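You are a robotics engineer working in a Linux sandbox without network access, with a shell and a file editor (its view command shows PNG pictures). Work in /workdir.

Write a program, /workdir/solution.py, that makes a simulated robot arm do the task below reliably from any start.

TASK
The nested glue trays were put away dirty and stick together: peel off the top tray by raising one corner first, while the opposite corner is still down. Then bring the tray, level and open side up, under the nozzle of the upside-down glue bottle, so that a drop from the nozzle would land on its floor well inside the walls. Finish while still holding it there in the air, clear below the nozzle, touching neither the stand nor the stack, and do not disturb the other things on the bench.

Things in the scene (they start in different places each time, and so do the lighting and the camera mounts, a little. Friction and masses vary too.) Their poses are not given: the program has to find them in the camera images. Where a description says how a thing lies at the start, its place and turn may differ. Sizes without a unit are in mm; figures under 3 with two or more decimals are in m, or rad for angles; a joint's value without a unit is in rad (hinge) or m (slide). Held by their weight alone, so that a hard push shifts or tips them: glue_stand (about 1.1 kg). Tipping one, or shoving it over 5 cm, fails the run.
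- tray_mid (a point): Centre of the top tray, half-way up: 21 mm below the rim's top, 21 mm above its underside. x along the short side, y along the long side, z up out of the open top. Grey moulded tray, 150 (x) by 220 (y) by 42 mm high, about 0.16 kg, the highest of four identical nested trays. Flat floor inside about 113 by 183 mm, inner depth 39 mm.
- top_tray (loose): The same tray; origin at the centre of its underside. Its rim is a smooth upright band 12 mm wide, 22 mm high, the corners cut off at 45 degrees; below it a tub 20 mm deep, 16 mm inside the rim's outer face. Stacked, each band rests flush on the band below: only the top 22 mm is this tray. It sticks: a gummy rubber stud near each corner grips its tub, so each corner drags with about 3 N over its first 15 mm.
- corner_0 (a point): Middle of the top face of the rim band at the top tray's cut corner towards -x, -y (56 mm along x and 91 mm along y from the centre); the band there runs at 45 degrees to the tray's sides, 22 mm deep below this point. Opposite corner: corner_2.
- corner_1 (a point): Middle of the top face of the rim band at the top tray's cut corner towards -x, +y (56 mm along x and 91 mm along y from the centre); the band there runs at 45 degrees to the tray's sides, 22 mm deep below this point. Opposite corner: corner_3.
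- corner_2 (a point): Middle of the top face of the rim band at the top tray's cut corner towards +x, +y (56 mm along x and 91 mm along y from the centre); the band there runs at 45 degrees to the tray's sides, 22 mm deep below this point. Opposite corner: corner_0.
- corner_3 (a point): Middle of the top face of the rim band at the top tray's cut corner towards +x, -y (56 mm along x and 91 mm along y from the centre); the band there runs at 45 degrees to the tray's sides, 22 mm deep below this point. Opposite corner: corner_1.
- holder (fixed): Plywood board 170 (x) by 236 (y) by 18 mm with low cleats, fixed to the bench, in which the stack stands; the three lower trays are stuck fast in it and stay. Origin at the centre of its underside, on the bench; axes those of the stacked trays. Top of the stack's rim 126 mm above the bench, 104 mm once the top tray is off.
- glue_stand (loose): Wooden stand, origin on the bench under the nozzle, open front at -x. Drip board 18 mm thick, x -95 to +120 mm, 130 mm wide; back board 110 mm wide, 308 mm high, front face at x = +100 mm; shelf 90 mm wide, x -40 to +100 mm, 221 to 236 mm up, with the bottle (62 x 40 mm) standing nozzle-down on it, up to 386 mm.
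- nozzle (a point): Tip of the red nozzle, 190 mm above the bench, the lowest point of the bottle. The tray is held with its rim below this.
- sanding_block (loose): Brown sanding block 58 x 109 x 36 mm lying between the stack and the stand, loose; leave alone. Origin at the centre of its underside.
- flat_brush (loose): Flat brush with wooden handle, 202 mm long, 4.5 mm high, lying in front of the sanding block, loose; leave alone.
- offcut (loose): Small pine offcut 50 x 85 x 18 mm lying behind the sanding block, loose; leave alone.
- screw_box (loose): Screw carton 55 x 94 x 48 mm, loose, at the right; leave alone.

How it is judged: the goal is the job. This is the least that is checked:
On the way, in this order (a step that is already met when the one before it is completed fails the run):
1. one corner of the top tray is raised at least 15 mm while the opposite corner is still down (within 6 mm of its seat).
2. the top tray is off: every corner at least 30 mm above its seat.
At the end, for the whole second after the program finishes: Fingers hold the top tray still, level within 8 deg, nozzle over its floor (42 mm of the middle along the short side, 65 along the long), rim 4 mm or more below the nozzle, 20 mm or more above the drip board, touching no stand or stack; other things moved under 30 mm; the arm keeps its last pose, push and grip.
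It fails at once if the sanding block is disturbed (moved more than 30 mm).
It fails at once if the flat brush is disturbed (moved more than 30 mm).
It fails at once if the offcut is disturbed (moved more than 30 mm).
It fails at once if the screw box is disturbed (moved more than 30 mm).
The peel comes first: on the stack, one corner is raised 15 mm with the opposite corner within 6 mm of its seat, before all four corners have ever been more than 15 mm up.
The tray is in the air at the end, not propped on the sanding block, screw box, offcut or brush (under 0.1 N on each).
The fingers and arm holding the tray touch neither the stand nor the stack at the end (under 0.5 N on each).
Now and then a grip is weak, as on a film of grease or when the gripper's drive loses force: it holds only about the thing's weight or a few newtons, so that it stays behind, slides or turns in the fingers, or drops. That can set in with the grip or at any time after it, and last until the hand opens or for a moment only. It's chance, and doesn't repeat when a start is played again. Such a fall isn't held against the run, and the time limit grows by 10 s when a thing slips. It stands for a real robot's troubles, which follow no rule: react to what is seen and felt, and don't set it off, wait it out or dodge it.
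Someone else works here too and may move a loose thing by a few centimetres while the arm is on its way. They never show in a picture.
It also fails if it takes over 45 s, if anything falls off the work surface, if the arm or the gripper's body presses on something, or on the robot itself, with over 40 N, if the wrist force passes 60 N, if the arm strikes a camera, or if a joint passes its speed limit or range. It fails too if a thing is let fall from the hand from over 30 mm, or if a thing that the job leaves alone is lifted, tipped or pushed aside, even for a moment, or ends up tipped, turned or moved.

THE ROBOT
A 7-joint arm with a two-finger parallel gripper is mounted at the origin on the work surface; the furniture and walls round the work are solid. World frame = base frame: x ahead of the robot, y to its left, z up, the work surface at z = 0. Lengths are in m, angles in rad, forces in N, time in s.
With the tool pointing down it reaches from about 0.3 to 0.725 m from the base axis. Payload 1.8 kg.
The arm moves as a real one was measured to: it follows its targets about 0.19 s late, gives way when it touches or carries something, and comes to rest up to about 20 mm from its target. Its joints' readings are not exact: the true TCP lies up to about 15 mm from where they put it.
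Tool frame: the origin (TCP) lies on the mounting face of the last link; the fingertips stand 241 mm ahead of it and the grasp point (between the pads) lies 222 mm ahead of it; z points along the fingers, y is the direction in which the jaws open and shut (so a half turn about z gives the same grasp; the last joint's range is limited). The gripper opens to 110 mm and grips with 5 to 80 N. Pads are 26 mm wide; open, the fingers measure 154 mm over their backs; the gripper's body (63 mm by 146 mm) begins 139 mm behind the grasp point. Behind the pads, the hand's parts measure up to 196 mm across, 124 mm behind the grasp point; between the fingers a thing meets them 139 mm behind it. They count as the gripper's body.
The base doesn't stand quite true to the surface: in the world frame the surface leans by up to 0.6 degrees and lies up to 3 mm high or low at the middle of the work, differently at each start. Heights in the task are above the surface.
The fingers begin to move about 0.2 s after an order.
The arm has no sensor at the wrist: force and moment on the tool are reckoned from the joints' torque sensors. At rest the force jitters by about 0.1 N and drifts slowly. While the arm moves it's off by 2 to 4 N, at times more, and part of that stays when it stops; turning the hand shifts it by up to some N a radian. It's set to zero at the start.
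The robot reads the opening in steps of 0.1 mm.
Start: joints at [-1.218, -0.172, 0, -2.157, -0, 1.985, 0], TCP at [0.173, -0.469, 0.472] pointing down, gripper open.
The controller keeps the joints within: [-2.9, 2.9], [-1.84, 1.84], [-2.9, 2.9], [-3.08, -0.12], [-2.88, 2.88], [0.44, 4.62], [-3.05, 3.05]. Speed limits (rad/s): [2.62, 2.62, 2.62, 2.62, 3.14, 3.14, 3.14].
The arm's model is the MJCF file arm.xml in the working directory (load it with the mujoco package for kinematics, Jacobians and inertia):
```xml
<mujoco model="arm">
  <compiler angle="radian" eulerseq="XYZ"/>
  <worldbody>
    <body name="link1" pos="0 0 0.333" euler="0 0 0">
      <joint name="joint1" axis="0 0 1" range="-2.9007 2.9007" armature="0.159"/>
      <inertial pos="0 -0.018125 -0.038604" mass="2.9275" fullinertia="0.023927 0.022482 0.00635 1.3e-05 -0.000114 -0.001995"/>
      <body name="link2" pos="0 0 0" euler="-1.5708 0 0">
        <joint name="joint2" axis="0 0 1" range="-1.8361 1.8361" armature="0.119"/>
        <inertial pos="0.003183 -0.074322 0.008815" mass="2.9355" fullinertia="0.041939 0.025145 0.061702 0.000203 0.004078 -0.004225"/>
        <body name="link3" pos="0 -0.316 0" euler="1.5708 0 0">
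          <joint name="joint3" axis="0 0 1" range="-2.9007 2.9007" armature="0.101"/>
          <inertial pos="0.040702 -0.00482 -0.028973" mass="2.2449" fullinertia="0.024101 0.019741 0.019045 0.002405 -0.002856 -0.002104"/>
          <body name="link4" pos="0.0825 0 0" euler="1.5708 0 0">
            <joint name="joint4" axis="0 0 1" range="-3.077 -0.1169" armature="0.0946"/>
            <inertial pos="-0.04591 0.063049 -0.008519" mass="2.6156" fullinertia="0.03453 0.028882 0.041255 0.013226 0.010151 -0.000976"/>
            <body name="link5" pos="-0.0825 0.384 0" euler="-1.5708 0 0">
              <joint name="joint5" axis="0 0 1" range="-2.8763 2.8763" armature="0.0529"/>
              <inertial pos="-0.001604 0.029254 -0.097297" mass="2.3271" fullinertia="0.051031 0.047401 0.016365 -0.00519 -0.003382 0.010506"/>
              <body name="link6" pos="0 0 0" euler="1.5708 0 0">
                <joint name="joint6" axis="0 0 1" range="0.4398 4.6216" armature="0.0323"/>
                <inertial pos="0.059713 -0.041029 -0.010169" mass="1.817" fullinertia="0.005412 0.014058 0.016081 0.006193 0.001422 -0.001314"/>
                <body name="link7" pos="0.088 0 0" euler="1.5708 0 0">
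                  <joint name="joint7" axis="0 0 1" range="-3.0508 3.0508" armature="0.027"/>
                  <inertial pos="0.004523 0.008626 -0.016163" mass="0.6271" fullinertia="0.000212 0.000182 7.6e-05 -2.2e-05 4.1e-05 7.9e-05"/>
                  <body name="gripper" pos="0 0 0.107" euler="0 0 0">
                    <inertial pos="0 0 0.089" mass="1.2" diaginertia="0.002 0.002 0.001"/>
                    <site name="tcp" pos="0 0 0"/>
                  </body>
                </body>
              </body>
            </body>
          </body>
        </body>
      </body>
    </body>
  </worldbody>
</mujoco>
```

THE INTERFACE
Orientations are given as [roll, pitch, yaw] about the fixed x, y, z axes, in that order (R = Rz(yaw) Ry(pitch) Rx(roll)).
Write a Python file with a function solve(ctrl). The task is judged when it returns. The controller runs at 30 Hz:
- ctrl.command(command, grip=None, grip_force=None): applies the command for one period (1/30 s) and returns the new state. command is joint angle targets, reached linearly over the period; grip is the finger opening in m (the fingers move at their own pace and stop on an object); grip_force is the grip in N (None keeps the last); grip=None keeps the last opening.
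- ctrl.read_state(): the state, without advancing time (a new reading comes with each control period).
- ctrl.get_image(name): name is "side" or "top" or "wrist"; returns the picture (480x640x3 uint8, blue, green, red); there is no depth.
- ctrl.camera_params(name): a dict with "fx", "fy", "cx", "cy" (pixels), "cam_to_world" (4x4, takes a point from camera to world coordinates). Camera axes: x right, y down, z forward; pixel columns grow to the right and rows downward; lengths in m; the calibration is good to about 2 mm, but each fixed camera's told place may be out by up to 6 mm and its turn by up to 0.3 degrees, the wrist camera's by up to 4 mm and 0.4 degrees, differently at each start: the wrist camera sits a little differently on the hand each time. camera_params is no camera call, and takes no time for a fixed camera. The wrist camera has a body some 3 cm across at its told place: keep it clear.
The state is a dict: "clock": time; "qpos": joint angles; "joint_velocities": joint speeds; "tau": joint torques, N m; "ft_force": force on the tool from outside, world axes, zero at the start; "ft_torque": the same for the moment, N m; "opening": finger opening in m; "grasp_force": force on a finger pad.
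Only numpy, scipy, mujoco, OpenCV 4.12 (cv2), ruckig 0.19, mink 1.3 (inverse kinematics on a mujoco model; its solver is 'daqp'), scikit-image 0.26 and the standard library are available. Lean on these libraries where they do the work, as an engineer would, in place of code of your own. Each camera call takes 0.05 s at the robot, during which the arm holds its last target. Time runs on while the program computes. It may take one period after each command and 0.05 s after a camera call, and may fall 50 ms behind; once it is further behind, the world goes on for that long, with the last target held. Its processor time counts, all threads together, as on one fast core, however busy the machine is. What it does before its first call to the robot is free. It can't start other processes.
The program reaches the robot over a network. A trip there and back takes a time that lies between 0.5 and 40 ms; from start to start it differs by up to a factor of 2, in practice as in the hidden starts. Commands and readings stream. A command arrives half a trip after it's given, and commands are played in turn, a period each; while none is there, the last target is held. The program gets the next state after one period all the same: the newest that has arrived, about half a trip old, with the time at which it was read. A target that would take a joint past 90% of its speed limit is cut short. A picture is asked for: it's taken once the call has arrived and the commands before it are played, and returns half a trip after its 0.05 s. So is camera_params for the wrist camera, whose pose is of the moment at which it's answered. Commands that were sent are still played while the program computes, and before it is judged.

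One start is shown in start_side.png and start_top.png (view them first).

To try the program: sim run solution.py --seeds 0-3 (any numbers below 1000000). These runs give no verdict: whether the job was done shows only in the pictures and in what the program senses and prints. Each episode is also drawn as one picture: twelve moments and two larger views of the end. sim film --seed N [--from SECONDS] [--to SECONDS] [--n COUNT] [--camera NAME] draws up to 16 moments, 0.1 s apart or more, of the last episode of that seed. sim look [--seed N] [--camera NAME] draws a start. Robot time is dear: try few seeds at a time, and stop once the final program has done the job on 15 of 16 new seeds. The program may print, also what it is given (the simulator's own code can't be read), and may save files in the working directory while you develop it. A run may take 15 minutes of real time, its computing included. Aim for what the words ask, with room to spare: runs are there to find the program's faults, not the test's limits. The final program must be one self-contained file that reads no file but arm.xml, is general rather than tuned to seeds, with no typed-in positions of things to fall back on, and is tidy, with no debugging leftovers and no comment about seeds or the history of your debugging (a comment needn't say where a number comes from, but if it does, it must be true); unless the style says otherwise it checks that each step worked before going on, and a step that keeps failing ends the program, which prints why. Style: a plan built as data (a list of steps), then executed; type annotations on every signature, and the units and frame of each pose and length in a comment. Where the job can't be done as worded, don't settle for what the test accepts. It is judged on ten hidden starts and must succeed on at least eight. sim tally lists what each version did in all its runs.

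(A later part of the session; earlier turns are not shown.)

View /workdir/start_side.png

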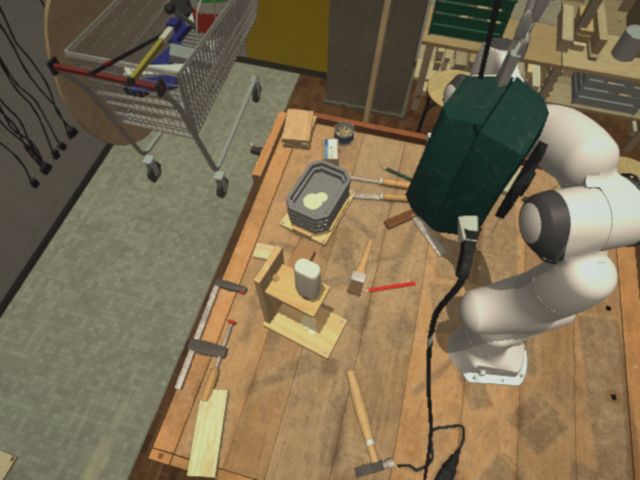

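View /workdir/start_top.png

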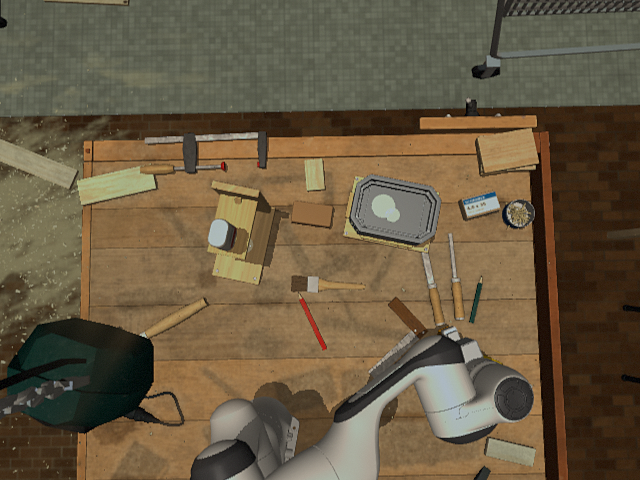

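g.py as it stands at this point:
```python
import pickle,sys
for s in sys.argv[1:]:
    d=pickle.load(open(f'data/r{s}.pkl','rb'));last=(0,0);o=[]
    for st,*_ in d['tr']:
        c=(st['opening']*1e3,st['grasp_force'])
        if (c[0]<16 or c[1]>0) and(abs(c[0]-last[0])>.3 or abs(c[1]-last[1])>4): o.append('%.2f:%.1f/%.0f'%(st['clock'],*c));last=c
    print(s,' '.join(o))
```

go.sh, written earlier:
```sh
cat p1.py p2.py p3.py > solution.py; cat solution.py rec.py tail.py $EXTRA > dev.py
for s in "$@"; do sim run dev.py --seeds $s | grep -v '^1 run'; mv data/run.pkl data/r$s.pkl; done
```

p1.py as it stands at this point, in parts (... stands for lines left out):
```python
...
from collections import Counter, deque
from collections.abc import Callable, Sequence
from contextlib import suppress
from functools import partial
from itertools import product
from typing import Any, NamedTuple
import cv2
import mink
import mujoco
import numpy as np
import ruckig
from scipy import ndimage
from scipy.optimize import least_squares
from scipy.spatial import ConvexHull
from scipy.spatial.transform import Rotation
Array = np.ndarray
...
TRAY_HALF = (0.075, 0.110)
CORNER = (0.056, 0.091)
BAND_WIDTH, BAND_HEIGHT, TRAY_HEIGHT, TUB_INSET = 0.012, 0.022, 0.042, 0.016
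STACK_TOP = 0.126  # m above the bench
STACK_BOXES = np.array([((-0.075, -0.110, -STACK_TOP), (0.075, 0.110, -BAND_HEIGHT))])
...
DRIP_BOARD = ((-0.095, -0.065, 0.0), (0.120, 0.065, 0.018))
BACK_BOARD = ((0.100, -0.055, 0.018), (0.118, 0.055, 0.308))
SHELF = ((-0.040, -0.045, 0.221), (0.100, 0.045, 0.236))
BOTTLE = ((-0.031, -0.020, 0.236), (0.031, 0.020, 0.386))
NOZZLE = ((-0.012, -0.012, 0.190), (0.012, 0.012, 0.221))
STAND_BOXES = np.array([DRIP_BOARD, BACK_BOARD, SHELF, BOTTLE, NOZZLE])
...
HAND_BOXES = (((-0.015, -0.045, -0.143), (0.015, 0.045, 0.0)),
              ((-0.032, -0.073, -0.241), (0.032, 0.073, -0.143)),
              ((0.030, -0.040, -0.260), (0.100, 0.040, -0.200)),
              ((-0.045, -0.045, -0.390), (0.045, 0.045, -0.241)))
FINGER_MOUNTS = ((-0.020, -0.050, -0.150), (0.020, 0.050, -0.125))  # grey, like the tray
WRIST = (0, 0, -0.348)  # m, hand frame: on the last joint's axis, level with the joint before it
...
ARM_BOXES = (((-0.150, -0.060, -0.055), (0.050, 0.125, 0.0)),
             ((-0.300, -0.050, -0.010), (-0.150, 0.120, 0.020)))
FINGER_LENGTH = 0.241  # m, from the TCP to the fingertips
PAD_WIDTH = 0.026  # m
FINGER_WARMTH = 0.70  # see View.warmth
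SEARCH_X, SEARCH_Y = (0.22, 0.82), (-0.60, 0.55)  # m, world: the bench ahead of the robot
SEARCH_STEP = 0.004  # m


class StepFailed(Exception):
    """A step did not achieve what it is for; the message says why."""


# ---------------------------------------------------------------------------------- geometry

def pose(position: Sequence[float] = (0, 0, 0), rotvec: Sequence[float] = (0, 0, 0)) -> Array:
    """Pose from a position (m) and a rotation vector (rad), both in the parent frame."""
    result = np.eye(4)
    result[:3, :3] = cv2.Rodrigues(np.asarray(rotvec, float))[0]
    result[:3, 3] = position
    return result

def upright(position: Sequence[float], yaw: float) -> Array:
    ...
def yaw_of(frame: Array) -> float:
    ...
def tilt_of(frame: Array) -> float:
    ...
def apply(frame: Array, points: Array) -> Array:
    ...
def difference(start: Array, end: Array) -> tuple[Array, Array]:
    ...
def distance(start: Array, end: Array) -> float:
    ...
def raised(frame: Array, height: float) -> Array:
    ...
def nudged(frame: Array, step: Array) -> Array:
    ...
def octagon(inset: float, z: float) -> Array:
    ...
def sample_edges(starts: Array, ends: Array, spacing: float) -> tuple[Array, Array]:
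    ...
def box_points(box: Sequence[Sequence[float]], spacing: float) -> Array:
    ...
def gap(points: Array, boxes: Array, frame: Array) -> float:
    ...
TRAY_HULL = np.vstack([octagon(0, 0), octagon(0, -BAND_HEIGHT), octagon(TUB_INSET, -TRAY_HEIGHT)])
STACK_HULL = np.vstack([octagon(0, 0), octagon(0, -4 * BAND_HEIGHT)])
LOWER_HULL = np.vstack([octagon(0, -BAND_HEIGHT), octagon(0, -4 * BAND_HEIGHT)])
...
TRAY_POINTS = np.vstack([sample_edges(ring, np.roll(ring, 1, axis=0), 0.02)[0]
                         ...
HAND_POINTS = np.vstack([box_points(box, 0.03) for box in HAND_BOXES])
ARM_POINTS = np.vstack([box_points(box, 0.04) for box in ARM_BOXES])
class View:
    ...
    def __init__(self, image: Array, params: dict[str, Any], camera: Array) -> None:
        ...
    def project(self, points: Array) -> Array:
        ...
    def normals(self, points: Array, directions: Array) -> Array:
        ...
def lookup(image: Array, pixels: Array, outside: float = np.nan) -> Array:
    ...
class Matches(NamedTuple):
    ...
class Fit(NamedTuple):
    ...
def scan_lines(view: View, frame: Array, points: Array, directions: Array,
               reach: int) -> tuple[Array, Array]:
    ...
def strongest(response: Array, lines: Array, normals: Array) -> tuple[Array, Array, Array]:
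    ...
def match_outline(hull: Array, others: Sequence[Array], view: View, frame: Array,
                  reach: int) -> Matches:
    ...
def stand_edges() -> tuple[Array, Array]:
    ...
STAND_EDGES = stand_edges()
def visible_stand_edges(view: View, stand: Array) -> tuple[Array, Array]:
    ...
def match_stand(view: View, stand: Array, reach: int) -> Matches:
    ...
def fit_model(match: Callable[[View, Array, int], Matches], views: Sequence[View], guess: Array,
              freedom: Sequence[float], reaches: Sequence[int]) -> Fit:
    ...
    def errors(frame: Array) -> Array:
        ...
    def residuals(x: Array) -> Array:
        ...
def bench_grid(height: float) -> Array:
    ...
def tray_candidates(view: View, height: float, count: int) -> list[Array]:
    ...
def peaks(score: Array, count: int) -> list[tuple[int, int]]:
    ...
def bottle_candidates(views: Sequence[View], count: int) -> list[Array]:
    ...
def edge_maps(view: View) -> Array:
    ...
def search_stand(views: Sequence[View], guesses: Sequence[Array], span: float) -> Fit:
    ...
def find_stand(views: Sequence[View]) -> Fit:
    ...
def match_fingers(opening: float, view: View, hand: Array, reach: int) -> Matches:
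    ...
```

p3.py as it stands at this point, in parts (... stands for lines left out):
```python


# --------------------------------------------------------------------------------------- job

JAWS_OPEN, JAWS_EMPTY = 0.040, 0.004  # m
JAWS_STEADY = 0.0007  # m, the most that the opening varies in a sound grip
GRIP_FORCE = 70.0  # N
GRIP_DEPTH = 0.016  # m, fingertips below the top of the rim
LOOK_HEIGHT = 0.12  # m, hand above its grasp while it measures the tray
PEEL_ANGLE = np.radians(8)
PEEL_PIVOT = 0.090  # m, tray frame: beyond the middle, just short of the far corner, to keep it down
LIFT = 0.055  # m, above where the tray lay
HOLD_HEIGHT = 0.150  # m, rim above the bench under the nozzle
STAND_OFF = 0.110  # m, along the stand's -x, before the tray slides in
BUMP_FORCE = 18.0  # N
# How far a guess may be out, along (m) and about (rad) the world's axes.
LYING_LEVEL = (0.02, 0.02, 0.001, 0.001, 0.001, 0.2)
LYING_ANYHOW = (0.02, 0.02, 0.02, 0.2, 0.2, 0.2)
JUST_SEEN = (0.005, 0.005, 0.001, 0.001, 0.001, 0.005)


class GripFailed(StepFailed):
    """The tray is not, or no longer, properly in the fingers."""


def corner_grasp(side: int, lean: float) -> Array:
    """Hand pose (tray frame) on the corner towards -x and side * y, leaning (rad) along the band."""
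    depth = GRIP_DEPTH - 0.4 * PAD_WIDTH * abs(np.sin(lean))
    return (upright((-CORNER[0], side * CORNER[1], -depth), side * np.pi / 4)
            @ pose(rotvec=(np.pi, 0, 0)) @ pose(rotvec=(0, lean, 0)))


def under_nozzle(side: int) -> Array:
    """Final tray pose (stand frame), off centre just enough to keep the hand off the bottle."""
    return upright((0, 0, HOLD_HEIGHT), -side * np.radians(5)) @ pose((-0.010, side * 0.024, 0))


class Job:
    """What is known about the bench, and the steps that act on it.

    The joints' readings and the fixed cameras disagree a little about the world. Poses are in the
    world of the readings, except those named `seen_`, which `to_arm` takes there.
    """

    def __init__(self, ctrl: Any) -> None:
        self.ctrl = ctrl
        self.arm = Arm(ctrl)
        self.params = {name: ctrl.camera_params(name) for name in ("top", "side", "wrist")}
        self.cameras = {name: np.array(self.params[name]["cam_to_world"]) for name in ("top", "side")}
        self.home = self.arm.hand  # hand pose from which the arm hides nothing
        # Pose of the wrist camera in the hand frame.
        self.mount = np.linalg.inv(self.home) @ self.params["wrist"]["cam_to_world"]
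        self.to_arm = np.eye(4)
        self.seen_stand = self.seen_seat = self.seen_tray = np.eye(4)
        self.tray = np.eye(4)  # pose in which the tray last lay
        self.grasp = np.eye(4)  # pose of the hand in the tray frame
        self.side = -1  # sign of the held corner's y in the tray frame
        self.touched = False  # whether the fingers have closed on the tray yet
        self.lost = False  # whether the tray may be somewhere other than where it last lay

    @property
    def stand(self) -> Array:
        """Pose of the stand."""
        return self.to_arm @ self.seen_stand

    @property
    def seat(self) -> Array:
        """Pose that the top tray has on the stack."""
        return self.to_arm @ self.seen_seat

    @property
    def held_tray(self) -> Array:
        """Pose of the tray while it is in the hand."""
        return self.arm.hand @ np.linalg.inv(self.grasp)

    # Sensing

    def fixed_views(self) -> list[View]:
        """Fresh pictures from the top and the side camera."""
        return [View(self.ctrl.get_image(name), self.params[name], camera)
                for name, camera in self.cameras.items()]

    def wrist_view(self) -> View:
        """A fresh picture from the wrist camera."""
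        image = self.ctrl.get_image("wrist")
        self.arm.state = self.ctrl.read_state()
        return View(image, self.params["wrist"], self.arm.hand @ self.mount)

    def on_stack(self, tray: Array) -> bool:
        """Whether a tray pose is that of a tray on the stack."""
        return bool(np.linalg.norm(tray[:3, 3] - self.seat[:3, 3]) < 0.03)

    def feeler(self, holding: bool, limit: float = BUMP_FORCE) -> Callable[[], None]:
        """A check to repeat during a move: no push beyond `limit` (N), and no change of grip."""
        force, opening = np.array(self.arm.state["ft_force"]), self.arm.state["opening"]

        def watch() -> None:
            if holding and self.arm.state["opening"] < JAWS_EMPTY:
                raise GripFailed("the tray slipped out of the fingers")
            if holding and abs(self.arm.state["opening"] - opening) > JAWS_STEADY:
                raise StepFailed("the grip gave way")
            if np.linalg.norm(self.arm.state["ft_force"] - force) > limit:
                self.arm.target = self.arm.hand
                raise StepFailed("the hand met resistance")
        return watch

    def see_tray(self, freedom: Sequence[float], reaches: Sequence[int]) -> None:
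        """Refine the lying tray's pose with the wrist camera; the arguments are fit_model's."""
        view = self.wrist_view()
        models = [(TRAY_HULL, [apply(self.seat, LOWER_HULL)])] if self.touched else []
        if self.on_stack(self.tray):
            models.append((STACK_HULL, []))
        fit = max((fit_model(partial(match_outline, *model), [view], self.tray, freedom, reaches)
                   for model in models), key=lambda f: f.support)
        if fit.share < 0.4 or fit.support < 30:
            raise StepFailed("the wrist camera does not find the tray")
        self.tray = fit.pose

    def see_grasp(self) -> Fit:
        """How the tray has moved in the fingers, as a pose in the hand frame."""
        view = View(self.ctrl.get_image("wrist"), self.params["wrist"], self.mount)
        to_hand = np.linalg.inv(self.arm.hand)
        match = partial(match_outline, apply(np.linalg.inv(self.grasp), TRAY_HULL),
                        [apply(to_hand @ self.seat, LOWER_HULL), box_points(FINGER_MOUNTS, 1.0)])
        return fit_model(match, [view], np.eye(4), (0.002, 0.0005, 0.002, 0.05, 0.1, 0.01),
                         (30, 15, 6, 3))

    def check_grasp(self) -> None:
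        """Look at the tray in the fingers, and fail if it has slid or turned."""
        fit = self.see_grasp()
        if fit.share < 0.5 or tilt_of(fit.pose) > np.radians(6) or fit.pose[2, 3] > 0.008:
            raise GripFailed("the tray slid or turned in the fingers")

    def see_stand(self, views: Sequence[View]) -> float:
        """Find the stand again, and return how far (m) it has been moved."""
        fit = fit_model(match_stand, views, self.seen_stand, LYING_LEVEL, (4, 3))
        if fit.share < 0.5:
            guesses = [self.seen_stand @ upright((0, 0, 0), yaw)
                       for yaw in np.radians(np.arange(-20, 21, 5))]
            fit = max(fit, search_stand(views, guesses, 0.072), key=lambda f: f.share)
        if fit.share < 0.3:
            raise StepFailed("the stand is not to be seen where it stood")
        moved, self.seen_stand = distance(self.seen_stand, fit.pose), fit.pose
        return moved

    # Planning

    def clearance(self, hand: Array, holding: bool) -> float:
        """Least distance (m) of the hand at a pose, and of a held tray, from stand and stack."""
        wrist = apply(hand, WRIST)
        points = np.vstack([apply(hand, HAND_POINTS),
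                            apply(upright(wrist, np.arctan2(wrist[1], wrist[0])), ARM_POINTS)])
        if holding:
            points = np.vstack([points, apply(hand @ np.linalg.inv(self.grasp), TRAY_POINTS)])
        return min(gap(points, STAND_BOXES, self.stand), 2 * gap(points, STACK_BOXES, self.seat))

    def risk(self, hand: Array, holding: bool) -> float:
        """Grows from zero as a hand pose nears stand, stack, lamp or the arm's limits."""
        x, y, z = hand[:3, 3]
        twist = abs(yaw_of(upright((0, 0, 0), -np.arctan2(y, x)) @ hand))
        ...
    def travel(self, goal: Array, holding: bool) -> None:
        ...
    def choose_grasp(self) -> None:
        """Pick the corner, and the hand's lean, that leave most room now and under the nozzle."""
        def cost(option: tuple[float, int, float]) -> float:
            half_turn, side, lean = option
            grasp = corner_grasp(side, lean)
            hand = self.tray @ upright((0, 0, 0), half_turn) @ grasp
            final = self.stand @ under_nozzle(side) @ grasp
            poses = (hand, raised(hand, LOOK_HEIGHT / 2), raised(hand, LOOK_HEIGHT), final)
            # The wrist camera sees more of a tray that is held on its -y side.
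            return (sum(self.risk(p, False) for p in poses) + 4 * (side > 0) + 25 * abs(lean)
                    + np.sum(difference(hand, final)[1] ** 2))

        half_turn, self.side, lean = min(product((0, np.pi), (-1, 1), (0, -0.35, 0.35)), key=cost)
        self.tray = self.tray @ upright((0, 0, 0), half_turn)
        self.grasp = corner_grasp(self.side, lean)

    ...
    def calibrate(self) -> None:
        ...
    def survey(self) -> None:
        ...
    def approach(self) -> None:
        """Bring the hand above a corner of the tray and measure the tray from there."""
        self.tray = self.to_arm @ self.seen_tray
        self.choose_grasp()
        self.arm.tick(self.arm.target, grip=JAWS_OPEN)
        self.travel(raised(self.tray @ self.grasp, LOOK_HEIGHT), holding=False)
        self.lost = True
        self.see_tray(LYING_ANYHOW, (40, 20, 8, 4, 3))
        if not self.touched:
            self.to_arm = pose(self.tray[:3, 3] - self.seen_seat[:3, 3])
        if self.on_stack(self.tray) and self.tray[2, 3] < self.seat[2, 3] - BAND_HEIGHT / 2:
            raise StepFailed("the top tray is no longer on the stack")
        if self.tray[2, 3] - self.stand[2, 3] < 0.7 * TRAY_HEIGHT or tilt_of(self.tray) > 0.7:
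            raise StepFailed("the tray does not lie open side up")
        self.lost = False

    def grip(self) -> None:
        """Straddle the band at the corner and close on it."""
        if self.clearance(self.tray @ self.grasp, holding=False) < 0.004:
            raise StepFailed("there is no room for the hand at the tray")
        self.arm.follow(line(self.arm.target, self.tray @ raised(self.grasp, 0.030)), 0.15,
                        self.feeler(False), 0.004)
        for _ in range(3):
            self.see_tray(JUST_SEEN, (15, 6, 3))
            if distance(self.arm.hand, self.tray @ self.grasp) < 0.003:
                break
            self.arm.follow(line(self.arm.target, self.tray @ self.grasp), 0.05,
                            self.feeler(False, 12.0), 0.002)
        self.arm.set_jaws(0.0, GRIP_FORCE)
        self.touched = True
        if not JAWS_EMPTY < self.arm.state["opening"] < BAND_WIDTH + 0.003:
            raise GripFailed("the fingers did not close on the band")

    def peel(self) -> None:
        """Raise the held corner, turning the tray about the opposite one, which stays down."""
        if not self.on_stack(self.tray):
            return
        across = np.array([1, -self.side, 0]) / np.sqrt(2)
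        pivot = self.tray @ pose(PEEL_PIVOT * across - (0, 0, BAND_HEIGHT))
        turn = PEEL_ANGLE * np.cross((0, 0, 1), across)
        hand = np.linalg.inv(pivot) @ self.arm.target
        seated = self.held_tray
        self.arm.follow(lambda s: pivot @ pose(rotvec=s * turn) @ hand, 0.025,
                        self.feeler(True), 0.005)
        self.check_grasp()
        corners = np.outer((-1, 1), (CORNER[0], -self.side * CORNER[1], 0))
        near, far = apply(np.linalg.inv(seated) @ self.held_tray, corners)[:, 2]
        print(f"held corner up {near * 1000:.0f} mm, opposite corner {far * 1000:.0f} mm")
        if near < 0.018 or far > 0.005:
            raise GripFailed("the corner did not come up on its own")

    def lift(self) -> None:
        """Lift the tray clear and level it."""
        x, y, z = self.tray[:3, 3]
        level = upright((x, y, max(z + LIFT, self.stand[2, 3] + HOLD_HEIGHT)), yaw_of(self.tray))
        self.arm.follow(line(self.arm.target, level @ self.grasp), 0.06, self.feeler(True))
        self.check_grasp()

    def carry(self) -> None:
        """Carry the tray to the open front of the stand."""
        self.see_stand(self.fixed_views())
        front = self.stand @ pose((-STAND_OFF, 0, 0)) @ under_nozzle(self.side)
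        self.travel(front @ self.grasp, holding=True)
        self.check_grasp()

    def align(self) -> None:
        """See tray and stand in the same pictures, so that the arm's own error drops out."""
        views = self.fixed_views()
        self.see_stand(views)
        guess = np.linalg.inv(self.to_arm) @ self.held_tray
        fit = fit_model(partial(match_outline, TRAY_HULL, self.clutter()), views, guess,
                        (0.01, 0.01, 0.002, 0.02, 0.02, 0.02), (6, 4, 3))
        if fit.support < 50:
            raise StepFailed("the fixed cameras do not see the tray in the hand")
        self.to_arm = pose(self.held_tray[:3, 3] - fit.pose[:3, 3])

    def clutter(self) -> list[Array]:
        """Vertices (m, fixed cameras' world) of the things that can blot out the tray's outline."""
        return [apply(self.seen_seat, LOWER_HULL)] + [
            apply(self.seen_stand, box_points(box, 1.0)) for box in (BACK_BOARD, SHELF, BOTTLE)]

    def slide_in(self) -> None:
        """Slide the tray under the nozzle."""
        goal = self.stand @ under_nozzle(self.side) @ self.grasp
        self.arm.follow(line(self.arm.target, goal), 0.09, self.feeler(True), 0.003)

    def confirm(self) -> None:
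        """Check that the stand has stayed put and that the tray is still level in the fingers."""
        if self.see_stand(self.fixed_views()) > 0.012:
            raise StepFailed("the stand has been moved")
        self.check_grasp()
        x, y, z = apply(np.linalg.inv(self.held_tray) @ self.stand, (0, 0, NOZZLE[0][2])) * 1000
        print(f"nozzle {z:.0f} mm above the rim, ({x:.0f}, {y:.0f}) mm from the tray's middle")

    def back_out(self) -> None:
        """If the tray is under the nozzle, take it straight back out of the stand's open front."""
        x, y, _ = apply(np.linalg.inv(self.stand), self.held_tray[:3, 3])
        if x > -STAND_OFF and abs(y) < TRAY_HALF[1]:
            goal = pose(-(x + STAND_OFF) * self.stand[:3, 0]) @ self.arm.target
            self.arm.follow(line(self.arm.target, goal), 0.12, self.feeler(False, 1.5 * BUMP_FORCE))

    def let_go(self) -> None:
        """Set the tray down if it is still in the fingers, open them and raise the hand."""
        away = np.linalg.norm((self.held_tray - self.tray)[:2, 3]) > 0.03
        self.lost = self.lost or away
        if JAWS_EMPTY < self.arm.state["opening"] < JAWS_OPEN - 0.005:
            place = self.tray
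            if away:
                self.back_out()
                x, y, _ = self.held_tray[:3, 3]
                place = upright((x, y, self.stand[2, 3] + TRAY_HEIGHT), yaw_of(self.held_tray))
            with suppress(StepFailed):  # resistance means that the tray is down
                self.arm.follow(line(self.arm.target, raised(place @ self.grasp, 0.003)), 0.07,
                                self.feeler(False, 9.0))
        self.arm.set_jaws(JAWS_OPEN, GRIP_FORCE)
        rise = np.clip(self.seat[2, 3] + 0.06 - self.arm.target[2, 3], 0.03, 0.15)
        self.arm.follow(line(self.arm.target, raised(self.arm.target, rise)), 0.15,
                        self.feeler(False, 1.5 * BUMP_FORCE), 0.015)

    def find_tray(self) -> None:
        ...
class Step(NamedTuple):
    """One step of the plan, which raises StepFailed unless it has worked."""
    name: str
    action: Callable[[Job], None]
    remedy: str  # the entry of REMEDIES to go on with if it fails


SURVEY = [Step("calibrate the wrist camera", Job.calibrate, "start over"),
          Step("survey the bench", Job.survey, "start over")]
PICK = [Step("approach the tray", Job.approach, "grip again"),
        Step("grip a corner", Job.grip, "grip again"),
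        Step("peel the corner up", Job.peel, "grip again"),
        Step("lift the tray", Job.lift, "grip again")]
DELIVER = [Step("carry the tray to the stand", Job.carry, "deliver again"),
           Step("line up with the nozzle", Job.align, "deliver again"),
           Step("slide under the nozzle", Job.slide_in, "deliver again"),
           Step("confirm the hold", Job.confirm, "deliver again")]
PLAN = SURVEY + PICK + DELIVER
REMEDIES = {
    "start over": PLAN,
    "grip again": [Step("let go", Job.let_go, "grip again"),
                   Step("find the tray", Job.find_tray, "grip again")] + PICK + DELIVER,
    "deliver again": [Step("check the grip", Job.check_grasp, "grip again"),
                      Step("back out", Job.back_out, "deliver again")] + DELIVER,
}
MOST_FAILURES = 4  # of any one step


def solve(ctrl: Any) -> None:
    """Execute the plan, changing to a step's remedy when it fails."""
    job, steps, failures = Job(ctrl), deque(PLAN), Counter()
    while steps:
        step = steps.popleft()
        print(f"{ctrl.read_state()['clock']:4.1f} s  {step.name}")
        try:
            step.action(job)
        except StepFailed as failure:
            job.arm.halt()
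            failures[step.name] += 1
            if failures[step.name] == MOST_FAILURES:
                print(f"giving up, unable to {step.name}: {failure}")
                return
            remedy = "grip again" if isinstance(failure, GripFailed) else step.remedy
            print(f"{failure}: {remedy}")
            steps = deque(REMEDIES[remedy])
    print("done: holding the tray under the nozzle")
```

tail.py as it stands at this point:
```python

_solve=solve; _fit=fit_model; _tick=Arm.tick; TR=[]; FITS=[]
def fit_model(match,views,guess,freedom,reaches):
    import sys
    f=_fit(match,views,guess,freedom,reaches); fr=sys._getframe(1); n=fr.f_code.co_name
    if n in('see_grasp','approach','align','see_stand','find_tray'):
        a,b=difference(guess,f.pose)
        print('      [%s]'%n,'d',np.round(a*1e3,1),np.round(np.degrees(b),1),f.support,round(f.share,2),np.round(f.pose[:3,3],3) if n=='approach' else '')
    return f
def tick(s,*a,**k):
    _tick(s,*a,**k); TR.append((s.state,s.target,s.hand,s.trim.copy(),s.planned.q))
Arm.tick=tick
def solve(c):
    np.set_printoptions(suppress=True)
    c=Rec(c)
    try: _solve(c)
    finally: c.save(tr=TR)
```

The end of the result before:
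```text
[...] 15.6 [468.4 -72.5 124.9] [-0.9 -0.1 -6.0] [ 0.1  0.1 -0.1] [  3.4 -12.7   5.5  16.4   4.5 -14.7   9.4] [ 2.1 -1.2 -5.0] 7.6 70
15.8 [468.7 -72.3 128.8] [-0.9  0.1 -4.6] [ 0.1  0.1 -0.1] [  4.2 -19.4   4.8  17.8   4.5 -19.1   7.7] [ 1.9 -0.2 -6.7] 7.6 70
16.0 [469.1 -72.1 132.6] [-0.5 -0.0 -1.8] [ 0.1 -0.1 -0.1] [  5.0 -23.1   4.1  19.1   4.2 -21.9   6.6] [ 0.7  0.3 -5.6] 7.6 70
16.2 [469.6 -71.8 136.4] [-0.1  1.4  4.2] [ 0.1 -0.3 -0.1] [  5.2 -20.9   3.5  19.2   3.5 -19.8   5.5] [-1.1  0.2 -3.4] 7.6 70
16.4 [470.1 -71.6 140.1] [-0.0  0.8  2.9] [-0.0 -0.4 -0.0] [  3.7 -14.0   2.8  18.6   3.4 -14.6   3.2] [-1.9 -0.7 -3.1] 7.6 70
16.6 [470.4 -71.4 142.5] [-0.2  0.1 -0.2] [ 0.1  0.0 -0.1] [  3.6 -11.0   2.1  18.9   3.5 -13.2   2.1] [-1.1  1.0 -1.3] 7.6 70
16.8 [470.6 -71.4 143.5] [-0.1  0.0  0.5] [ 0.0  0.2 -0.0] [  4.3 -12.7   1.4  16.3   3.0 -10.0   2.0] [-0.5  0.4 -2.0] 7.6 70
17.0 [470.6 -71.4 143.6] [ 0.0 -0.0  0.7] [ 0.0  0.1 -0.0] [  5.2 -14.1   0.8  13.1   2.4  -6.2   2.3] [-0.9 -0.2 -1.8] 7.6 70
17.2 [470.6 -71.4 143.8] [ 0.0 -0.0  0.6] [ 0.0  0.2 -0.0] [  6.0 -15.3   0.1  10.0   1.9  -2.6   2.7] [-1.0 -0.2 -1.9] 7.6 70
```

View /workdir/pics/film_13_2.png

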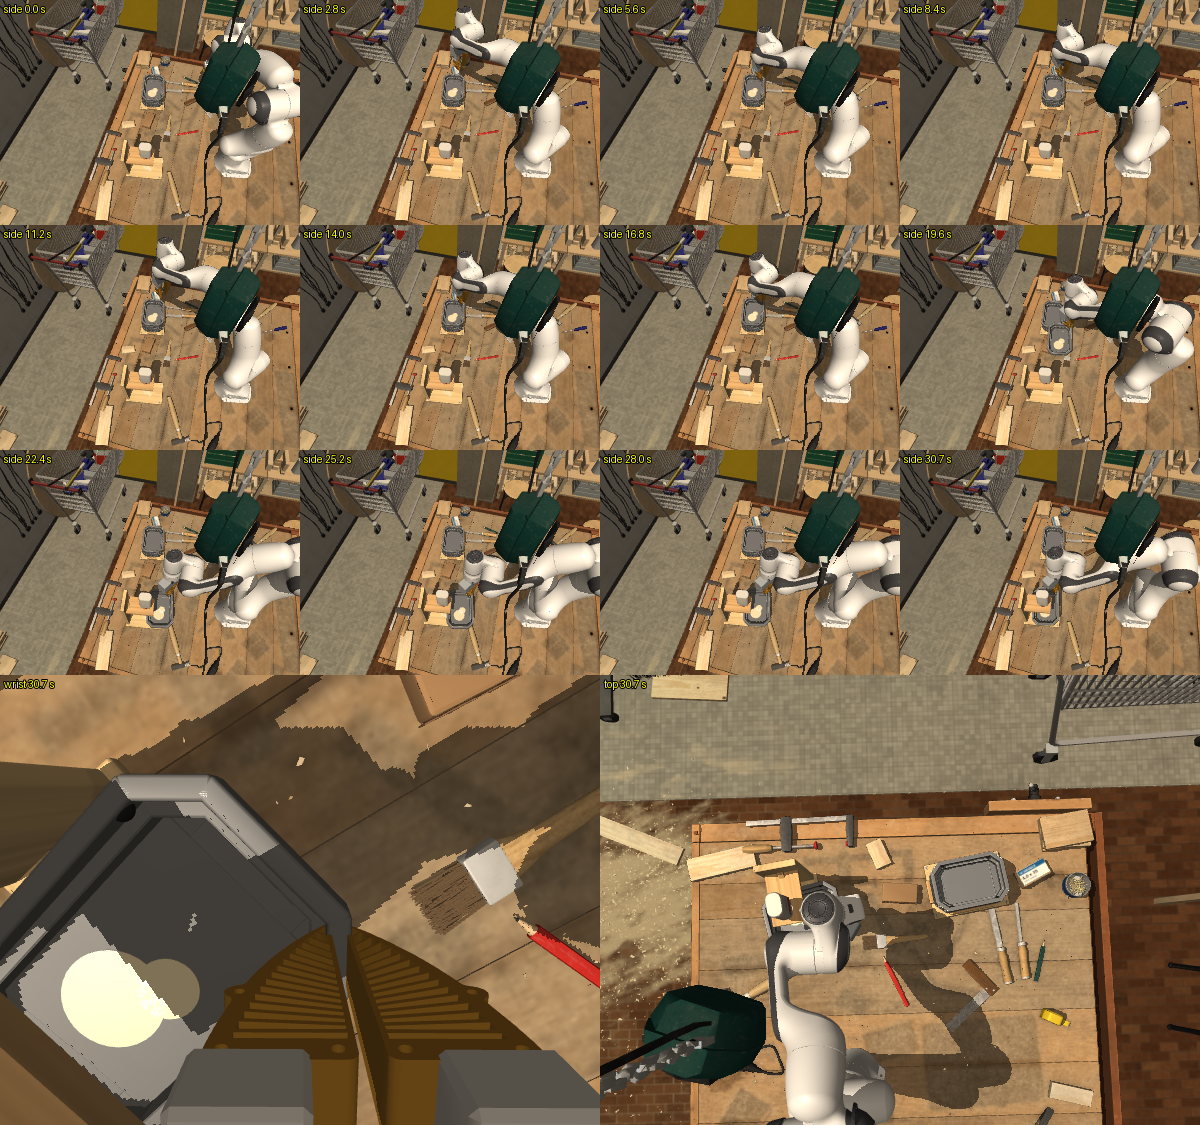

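```bash
cd /workdir; cat > ed.py <<'E'
def rep(s,a,b):
    assert s.count(a)==1,a
    return s.replace(a,b)
def cut(s,a,b,n): return s[:s.index(a)]+n+(s[s.index(b):] if b else '')
E
python - <<'E'
from ed import *
s=open('p1.py').read()
s=rep(s,'''the message says why."""
''','''the message says why."""

    def __init__(self, reason: str, remedy: str | None = None) -> None:
        super().__init__(reason)
        self.remedy = remedy  # entry of REMEDIES to use instead of the step's usual one
''')
open('p1.py','w').write(s)
s=open('p3.py').read()
s=cut(s,"class GripFailed","def corner_grasp","")
s=rep(s,"JAWS_STEADY = 0.0007  # m, the most that the opening varies in a sound grip\nGRIP_FORCE = 70.0  # N\n","GRIP_FORCE = 70.0  # N\nSTEADY_GRIP = {\"opening\": 0.0008, \"grasp_force\": 10.0}  # m and N: a sound grip varies by less\n")
s=rep(s,"STAND_OFF = 0.110  # m, along the stand's -x, before the tray slides in\n","STAND_OFF, LAST_LOOK = 0.110, 0.040  # m, along the stand's -x: stops on the way under the nozzle\n")
s=rep(s,'''        self.grasp = np.eye(4)  # pose of the hand in the tray frame
''','''        self.slant = np.zeros(3)  # rad, rotation vector by which level things seem to be tilted
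        self.meant_grasp = self.grasp = np.eye(4)  # hand in the tray frame, as planned and as seen
''')
s=rep(s,"        self.grasp = corner_grasp(self.side, lean)","        self.meant_grasp = self.grasp = corner_grasp(self.side, lean)")
s=cut(s,"        force, opening = np.array","                self.arm.target = self.arm.hand",'''        before = deepcopy(self.arm.state)

        def watch() -> None:
            now = self.arm.state
            if holding and now["opening"] < JAWS_EMPTY:
                raise StepFailed("the tray slipped out of the fingers", "pick again")
            if holding and any(abs(now[key] - before[key]) > most for key, most in STEADY_GRIP.items()):
                in_place = distance(self.arm.hand, self.tray @ self.meant_grasp) < 0.008
                raise StepFailed("the grip changed", "close again" if in_place else None)
            if np.linalg.norm(now["ft_force"] - before["ft_force"]) > limit:
''')
s=cut(s,"    def see_grasp","    def see_stand",'''    def check_grasp(self) -> None:
        """See how the tray sits in the fingers; allow for a small slip and fail on a large one."""
        view = View(self.ctrl.get_image("wrist"), self.params["wrist"], self.mount)  # hand frame
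        self.arm.state = self.ctrl.read_state()
        if self.arm.state["opening"] < JAWS_EMPTY:
            raise StepFailed("the tray slipped out of the fingers", "pick again")
        stack = apply(np.linalg.inv(self.arm.hand) @ self.seat, LOWER_HULL)
        match = partial(match_outline, apply(np.linalg.inv(self.meant_grasp), TRAY_HULL),
                        [stack, box_points(FINGER_MOUNTS, 1.0)])
        slip = fit_model(match, [view], np.eye(4), IN_FINGERS, (30, 15, 6, 3))
        if slip.share < 0.6 or tilt_of(slip.pose) > np.radians(10) or slip.pose[2, 3] > 0.007:
            raise StepFailed("the tray slid or turned in the fingers", "pick again")
        self.grasp = self.meant_grasp @ np.linalg.inv(slip.pose)

''')
s=rep(s,"JUST_SEEN = (0.005, 0.005, 0.001, 0.001, 0.001, 0.005)\n","JUST_SEEN = (0.005, 0.005, 0.001, 0.001, 0.001, 0.005)\nIN_FINGERS = (0.002, 0.0005, 0.002, 0.05, 0.1, 0.01)  # the same for the hand's axes\n")
s=rep(s,'''-> float:
        """Find the stand again, and return how far (m) it has been moved."""''','''-> None:
        """Find the stand again, in case someone has moved it."""''')
s=rep(s,"if fit.share < 0.5:\n            guesses","if fit.share < 0.62:\n            guesses")
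s=rep(s,'''        moved, self.seen_stand = distance(self.seen_stand, fit.pose), fit.pose
        return moved
''','''        self.seen_stand = fit.pose
''')
s=rep(s,'''    # Planning
''','''    # Planning

    def hand_for(self, tray: Array) -> Array:
        """Hand pose that gives the held tray an upright pose, and holds it truly level there."""
        return nudged(tray, np.r_[0, 0, 0, self.slant]) @ self.grasp

    def before_nozzle(self, short: float) -> Array:
        """Hand pose that leaves the tray `short` (m, along the stand's x) of its final place."""
        return self.hand_for(self.stand @ pose((-short, 0, 0)) @ under_nozzle(self.side))
''')
s=rep(s,'''self.seen_seat[:3, 3])
        if self.on_stack''','''self.seen_seat[:3, 3])
            self.slant = np.cross((0, 0, 1), self.tray[:3, 2])
        if self.on_stack''')
s=rep(s,'''    def grip(self) -> None:
        """Straddle the band at the corner and close on it."""''','''    def straddle(self) -> None:
        """Lower the open fingers to either side of the band, guided by the wrist camera."""''')
s=cut(s,"        self.arm.set_jaws(0.0, GRIP_FORCE)","    def peel",'''        if distance(self.arm.hand, self.tray @ self.grasp) > 0.006:
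            raise StepFailed("the fingers are not on either side of the band")

    def close(self) -> None:
        """Close the fingers on the band."""
        self.arm.set_jaws(0.0, GRIP_FORCE)
        self.touched = True
        if not JAWS_EMPTY < self.arm.state["opening"] < BAND_WIDTH + 0.003:
            raise StepFailed("the fingers did not close on the band")
        if self.arm.state["grasp_force"] < GRIP_FORCE - STEADY_GRIP["grasp_force"]:
            raise StepFailed("the grip is weak", "close again")

''')
s=cut(s,"        seated = self.held_tray","    def clutter",'''        seated = self.held_tray
        self.arm.follow(lambda s: pivot @ pose(rotvec=s * turn) @ hand, 0.025,
                        self.feeler(True), 0.005)
        corners = np.outer((-1, 1), (CORNER[0], -self.side * CORNER[1], 0))
        near, far = apply(np.linalg.inv(seated) @ self.held_tray, corners)[:, 2]  # m above the seat
        self.check_grasp()
        print(f"held corner up {near * 1000:.0f} mm, opposite corner {far * 1000:.0f} mm")
        if near < 0.020 or far > 0.004:
            raise StepFailed("the corner did not come up on its own")

    def lift(self) -> None:
        """Lift the tray clear and level it."""
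        x, y, z = self.tray[:3, 3]
        level = upright((x, y, max(z + LIFT, self.stand[2, 3] + HOLD_HEIGHT)), yaw_of(self.tray))
        self.arm.follow(line(self.arm.target, self.hand_for(level)), 0.07, self.feeler(True))
        self.check_grasp()

    def carry(self) -> None:
        """Carry the tray to the open front of the stand."""
        self.see_stand(self.fixed_views())
        self.travel(self.before_nozzle(STAND_OFF), holding=True)
        self.check_grasp()

    def align(self) -> None:
        """See tray and stand in the same pictures, so that the arm's own error drops out."""
        views = self.fixed_views()
        self.see_stand(views)
        guess = nudged(np.linalg.inv(self.to_arm) @ self.held_tray, np.r_[0, 0, 0, -self.slant])
        fit = fit_model(partial(match_outline, TRAY_HULL, self.clutter()), views, guess,
                        CARRIED, (10, 6, 4, 3))
        if fit.support < 50:
            raise StepFailed("the fixed cameras do not see the tray in the hand")
        self.to_arm = pose(self.held_tray[:3, 3] - fit.pose[:3, 3])

''')
s=rep(s,"JUST_SEEN = (","CARRIED = (0.01, 0.01, 0.002, 0.02, 0.02, 0.02)\nJUST_SEEN = (")
s=cut(s,"    def slide_in","    def back_out",'''    def close_in(self) -> None:
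        """Stop just short of the final place, and take a last look at the stand."""
        self.arm.follow(line(self.arm.target, self.before_nozzle(LAST_LOOK)), 0.12, self.feeler(True))
        self.check_grasp()
        self.see_stand(self.fixed_views())

    def slide_in(self) -> None:
        """Slide the tray under the nozzle."""
        self.arm.follow(line(self.arm.target, self.before_nozzle(0.0)), 0.09, self.feeler(True), 0.003)

    def confirm(self) -> None:
        """Check that the tray is level and in its place under the nozzle."""
        self.see_stand(self.fixed_views())
        self.check_grasp()
        meant = self.before_nozzle(0.0) @ np.linalg.inv(self.grasp)
        shift, turn = difference(meant, self.held_tray)
        if np.linalg.norm(shift) > 0.009 or np.linalg.norm(turn) > np.radians(3):
            raise StepFailed("the tray is not in its place under the nozzle", "slide in again")
        x, y, z = apply(np.linalg.inv(self.held_tray) @ self.stand, (0, 0, NOZZLE[0][2])) * 1000
        print(f"nozzle {z:.0f} mm above the rim, ({x:.0f}, {y:.0f}) mm from the tray's middle")

''')
s=cut(s,"SURVEY = [",None,'''SURVEY = [Step("calibrate the wrist camera", Job.calibrate, "start over"),
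          Step("survey the bench", Job.survey, "start over")]
REACH = [Step("approach the tray", Job.approach, "pick again"),
         Step("straddle a corner", Job.straddle, "pick again")]
TAKE = [Step("grip the corner", Job.close, "pick again"),
        Step("peel the corner up", Job.peel, "pick again"),
        Step("lift the tray", Job.lift, "pick again")]
CARRY = [Step("carry the tray to the stand", Job.carry, "carry again"),
         Step("line up with the nozzle", Job.align, "carry again")]
PRESENT = [Step("close in on the nozzle", Job.close_in, "carry again"),
           Step("slide under the nozzle", Job.slide_in, "carry again"),
           Step("confirm the hold", Job.confirm, "carry again")]
PLAN = SURVEY + REACH + TAKE + CARRY + PRESENT

REMEDIES = {
    "start over": PLAN,
    "pick again": [Step("let go", Job.let_go, "pick again"),
                   Step("find the tray", Job.find_tray, "pick again")] + REACH + TAKE + CARRY + PRESENT,
    "close again": [Step("open the fingers", Job.reopen, "pick again")] + TAKE + CARRY + PRESENT,
    "carry again": [Step("check the grip", Job.check_grasp, "pick again"),
                    Step("back out", Job.back_out, "carry again")] + CARRY + PRESENT,
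    "slide in again": PRESENT,
}
MOST_FAILURES = 5  # of any one step


def solve(ctrl: Any) -> None:
    """Execute the plan, changing to a remedy when a step fails."""
    job, steps, failures = Job(ctrl), deque(PLAN), Counter()
    while steps:
        step = steps.popleft()
        print(f"{ctrl.read_state()['clock']:4.1f} s  {step.name}")
        try:
            step.action(job)
        except StepFailed as failure:
            job.arm.halt()
            failures[step.name] += 1
            if failures[step.name] == MOST_FAILURES:
                print(f"giving up, unable to {step.name}: {failure}")
                return
            remedy = failure.remedy or step.remedy
            print(f"{failure}: {remedy}")
            steps = deque(REMEDIES[remedy])
    print("done: holding the tray under the nozzle")
''')
s=rep(s,'''    def let_go''','''    def reopen(self) -> None:
        """Open the fingers round a tray that has hardly left its place, ready for a new grip."""
        self.arm.set_jaws(JAWS_OPEN, GRIP_FORCE)
        self.arm.follow(line(self.arm.target, self.tray @ self.grasp), 0.05,
                        self.feeler(False, 12.0), 0.003)

    def let_go''')
open('p3.py','w').write(s)
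E
sed -i "s/('see_grasp','approach','align','see_stand','find_tray'):/('check_grasp','see_tray','align','find_tray') or (n=='see_stand' and f.share<.66):/" tail.py
bash go.sh 8 9 10 11 12 13; python g.py 8 9 10 11 12 13
```

```text
seed 8: stopped at 0.72 s: the program stopped with an error, or used up its computing time (0.72 s, 0.3 s of it while the program computed)
  peaks (forces smoothed over 0.04 s; joint_speed as a share of its limit): {'wrist_N': 0.07, 'joint_speed': 0.0}
  printed:
    Traceback (most recent call last):
      File "/workdir/dev.py", line 992, in solve
        try: _solve(c)
             ~~~~~~^^^
      File "/workdir/dev.py", line 954, in solve
        step.action(job)
        ~~~~~~~~~~~^^^^^
      File "/workdir/dev.py", line 761, in approach
        self.travel(raised(self.tray @ self.grasp, LOOK_HEIGHT), holding=False)
        ~~~~~~~~~~~^^^^^^^^^^^^^^^^^^^^^^^^^^^^^^^^^^^^^^^^^^^^^^^^^^^^^^^^^^^^
      File "/workdir/dev.py", line 709, in travel
        self.arm.follow(best, 0.25 if holding else 0.35, self.feeler(holding))
                                                         ~~~~~~~~~~~^^^^^^^^^
      File "/workdir/dev.py", line 614, in feeler
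        before = deepcopy(self.arm.state)
                 ^^^^^^^^
    NameError: name 'deepcopy' is not defined
     0.0 s  calibrate the wrist camera
     0.1 s  survey the bench
     0.7 s  approach the tray
seed 8 drawn, picture: /workdir/pics/film_19_8.png
seed 9: stopped at 0.67 s: the program stopped with an error, or used up its computing time (0.67 s, 0.3 s of it while the program computed)
  peaks (forces smoothed over 0.04 s; joint_speed as a share of its limit): {'wrist_N': 0.06, 'joint_speed': 0.0}
  printed:
    Traceback (most recent call last):
      File "/workdir/dev.py", line 992, in solve
        try: _solve(c)
             ~~~~~~^^^
      File "/workdir/dev.py", line 954, in solve
        step.action(job)
        ~~~~~~~~~~~^^^^^
      File "/workdir/dev.py", line 761, in approach
        self.travel(raised(self.tray @ self.grasp, LOOK_HEIGHT), holding=False)
        ~~~~~~~~~~~^^^^^^^^^^^^^^^^^^^^^^^^^^^^^^^^^^^^^^^^^^^^^^^^^^^^^^^^^^^^
      File "/workdir/dev.py", line 709, in travel
        self.arm.follow(best, 0.25 if holding else 0.35, self.feeler(holding))
                                                         ~~~~~~~~~~~^^^^^^^^^
      File "/workdir/dev.py", line 614, in feeler
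        before = deepcopy(self.arm.state)
                 ^^^^^^^^
    NameError: name 'deepcopy' is not defined
     0.0 s  calibrate the wrist camera
     0.1 s  survey the bench
     0.6 s  approach the tray
seed 9 drawn, picture: /workdir/pics/film_20_9.png
seed 10: stopped at 0.77 s: the program stopped with an error, or used up its computing time (0.77 s, 0.41 s of it while the program computed)
  peaks (forces smoothed over 0.04 s; joint_speed as a share of its limit): {'wrist_N': 0.07, 'joint_speed': 0.0}
  printed:
    Traceback (most recent call last):
      File "/workdir/dev.py", line 992, in solve
        try: _solve(c)
             ~~~~~~^^^
      File "/workdir/dev.py", line 954, in solve
        step.action(job)
        ~~~~~~~~~~~^^^^^
      File "/workdir/dev.py", line 761, in approach
        self.travel(raised(self.tray @ self.grasp, LOOK_HEIGHT), holding=False)
        ~~~~~~~~~~~^^^^^^^^^^^^^^^^^^^^^^^^^^^^^^^^^^^^^^^^^^^^^^^^^^^^^^^^^^^^
      File "/workdir/dev.py", line 709, in travel
        self.arm.follow(best, 0.25 if holding else 0.35, self.feeler(holding))
                                                         ~~~~~~~~~~~^^^^^^^^^
      File "/workdir/dev.py", line 614, in feeler
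        before = deepcopy(self.arm.state)
                 ^^^^^^^^
    NameError: name 'deepcopy' is not defined
     0.0 s  calibrate the wrist camera
     0.1 s  survey the bench
     0.7 s  approach the tray
seed 10 drawn, picture: /workdir/pics/film_21_10.png
seed 11: ran (4.62 s, 1.32 s of it while the program computed)
  peaks (forces smoothed over 0.04 s; joint_speed as a share of its limit): {'wrist_N': 0.33, 'joint_speed': 0.01}
  printed:
     0.0 s  calibrate the wrist camera
     0.1 s  survey the bench
    the glue stand is not to be seen: start over
     0.6 s  calibrate the wrist camera
     0.7 s  survey the bench
    the glue stand is not to be seen: start over
     1.2 s  calibrate the wrist camera
     1.3 s  survey the bench
    the glue stand is not to be seen: start over
     1.9 s  calibrate the wrist camera
     2.0 s  survey the bench
    the glue stand is not to be seen: start over
     2.7 s  calibrate the wrist camera
     2.7 s  survey the bench
    giving up, unable to survey the bench: the glue stand is not to be seen
seed 11 drawn, picture: /workdir/pics/film_22_11.png
seed 12: stopped at 0.81 s: the program stopped with an error, or used up its computing time (0.81 s, 0.42 s of it while the program computed)
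  peaks (forces smoothed over 0.04 s; joint_speed as a share of its limit): {'wrist_N': 0.06, 'joint_speed': 0.0}
  printed:
    Traceback (most recent call last):
      File "/workdir/dev.py", line 992, in solve
        try: _solve(c)
             ~~~~~~^^^
      File "/workdir/dev.py", line 954, in solve
        step.action(job)
        ~~~~~~~~~~~^^^^^
      File "/workdir/dev.py", line 761, in approach
        self.travel(raised(self.tray @ self.grasp, LOOK_HEIGHT), holding=False)
        ~~~~~~~~~~~^^^^^^^^^^^^^^^^^^^^^^^^^^^^^^^^^^^^^^^^^^^^^^^^^^^^^^^^^^^^
      File "/workdir/dev.py", line 709, in travel
        self.arm.follow(best, 0.25 if holding else 0.35, self.feeler(holding))
                                                         ~~~~~~~~~~~^^^^^^^^^
      File "/workdir/dev.py", line 614, in feeler
        before = deepcopy(self.arm.state)
                 ^^^^^^^^
    NameError: name 'deepcopy' is not defined
     0.0 s  calibrate the wrist camera
     0.1 s  survey the bench
     0.8 s  approach the tray
seed 12 drawn, picture: /workdir/pics/film_23_12.png
seed 13: stopped at 0.72 s: the program stopped with an error, or used up its computing time (0.72 s, 0.28 s of it while the program computed)
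  peaks (forces smoothed over 0.04 s; joint_speed as a share of its limit): {'wrist_N': 0.05, 'joint_speed': 0.0}
  printed:
    Traceback (most recent call last):
      File "/workdir/dev.py", line 992, in solve
        try: _solve(c)
             ~~~~~~^^^
      File "/workdir/dev.py", line 954, in solve
        step.action(job)
        ~~~~~~~~~~~^^^^^
      File "/workdir/dev.py", line 761, in approach
        self.travel(raised(self.tray @ self.grasp, LOOK_HEIGHT), holding=False)
        ~~~~~~~~~~~^^^^^^^^^^^^^^^^^^^^^^^^^^^^^^^^^^^^^^^^^^^^^^^^^^^^^^^^^^^^
      File "/workdir/dev.py", line 709, in travel
        self.arm.follow(best, 0.25 if holding else 0.35, self.feeler(holding))
                                                         ~~~~~~~~~~~^^^^^^^^^
      File "/workdir/dev.py", line 614, in feeler
        before = deepcopy(self.arm.state)
                 ^^^^^^^^
    NameError: name 'deepcopy' is not defined
     0.0 s  calibrate the wrist camera
     0.1 s  survey the bench
     0.7 s  approach the tray
seed 13 drawn, picture: /workdir/pics/film_24_13.png
8 
9 
10 
11 
12 
13
```

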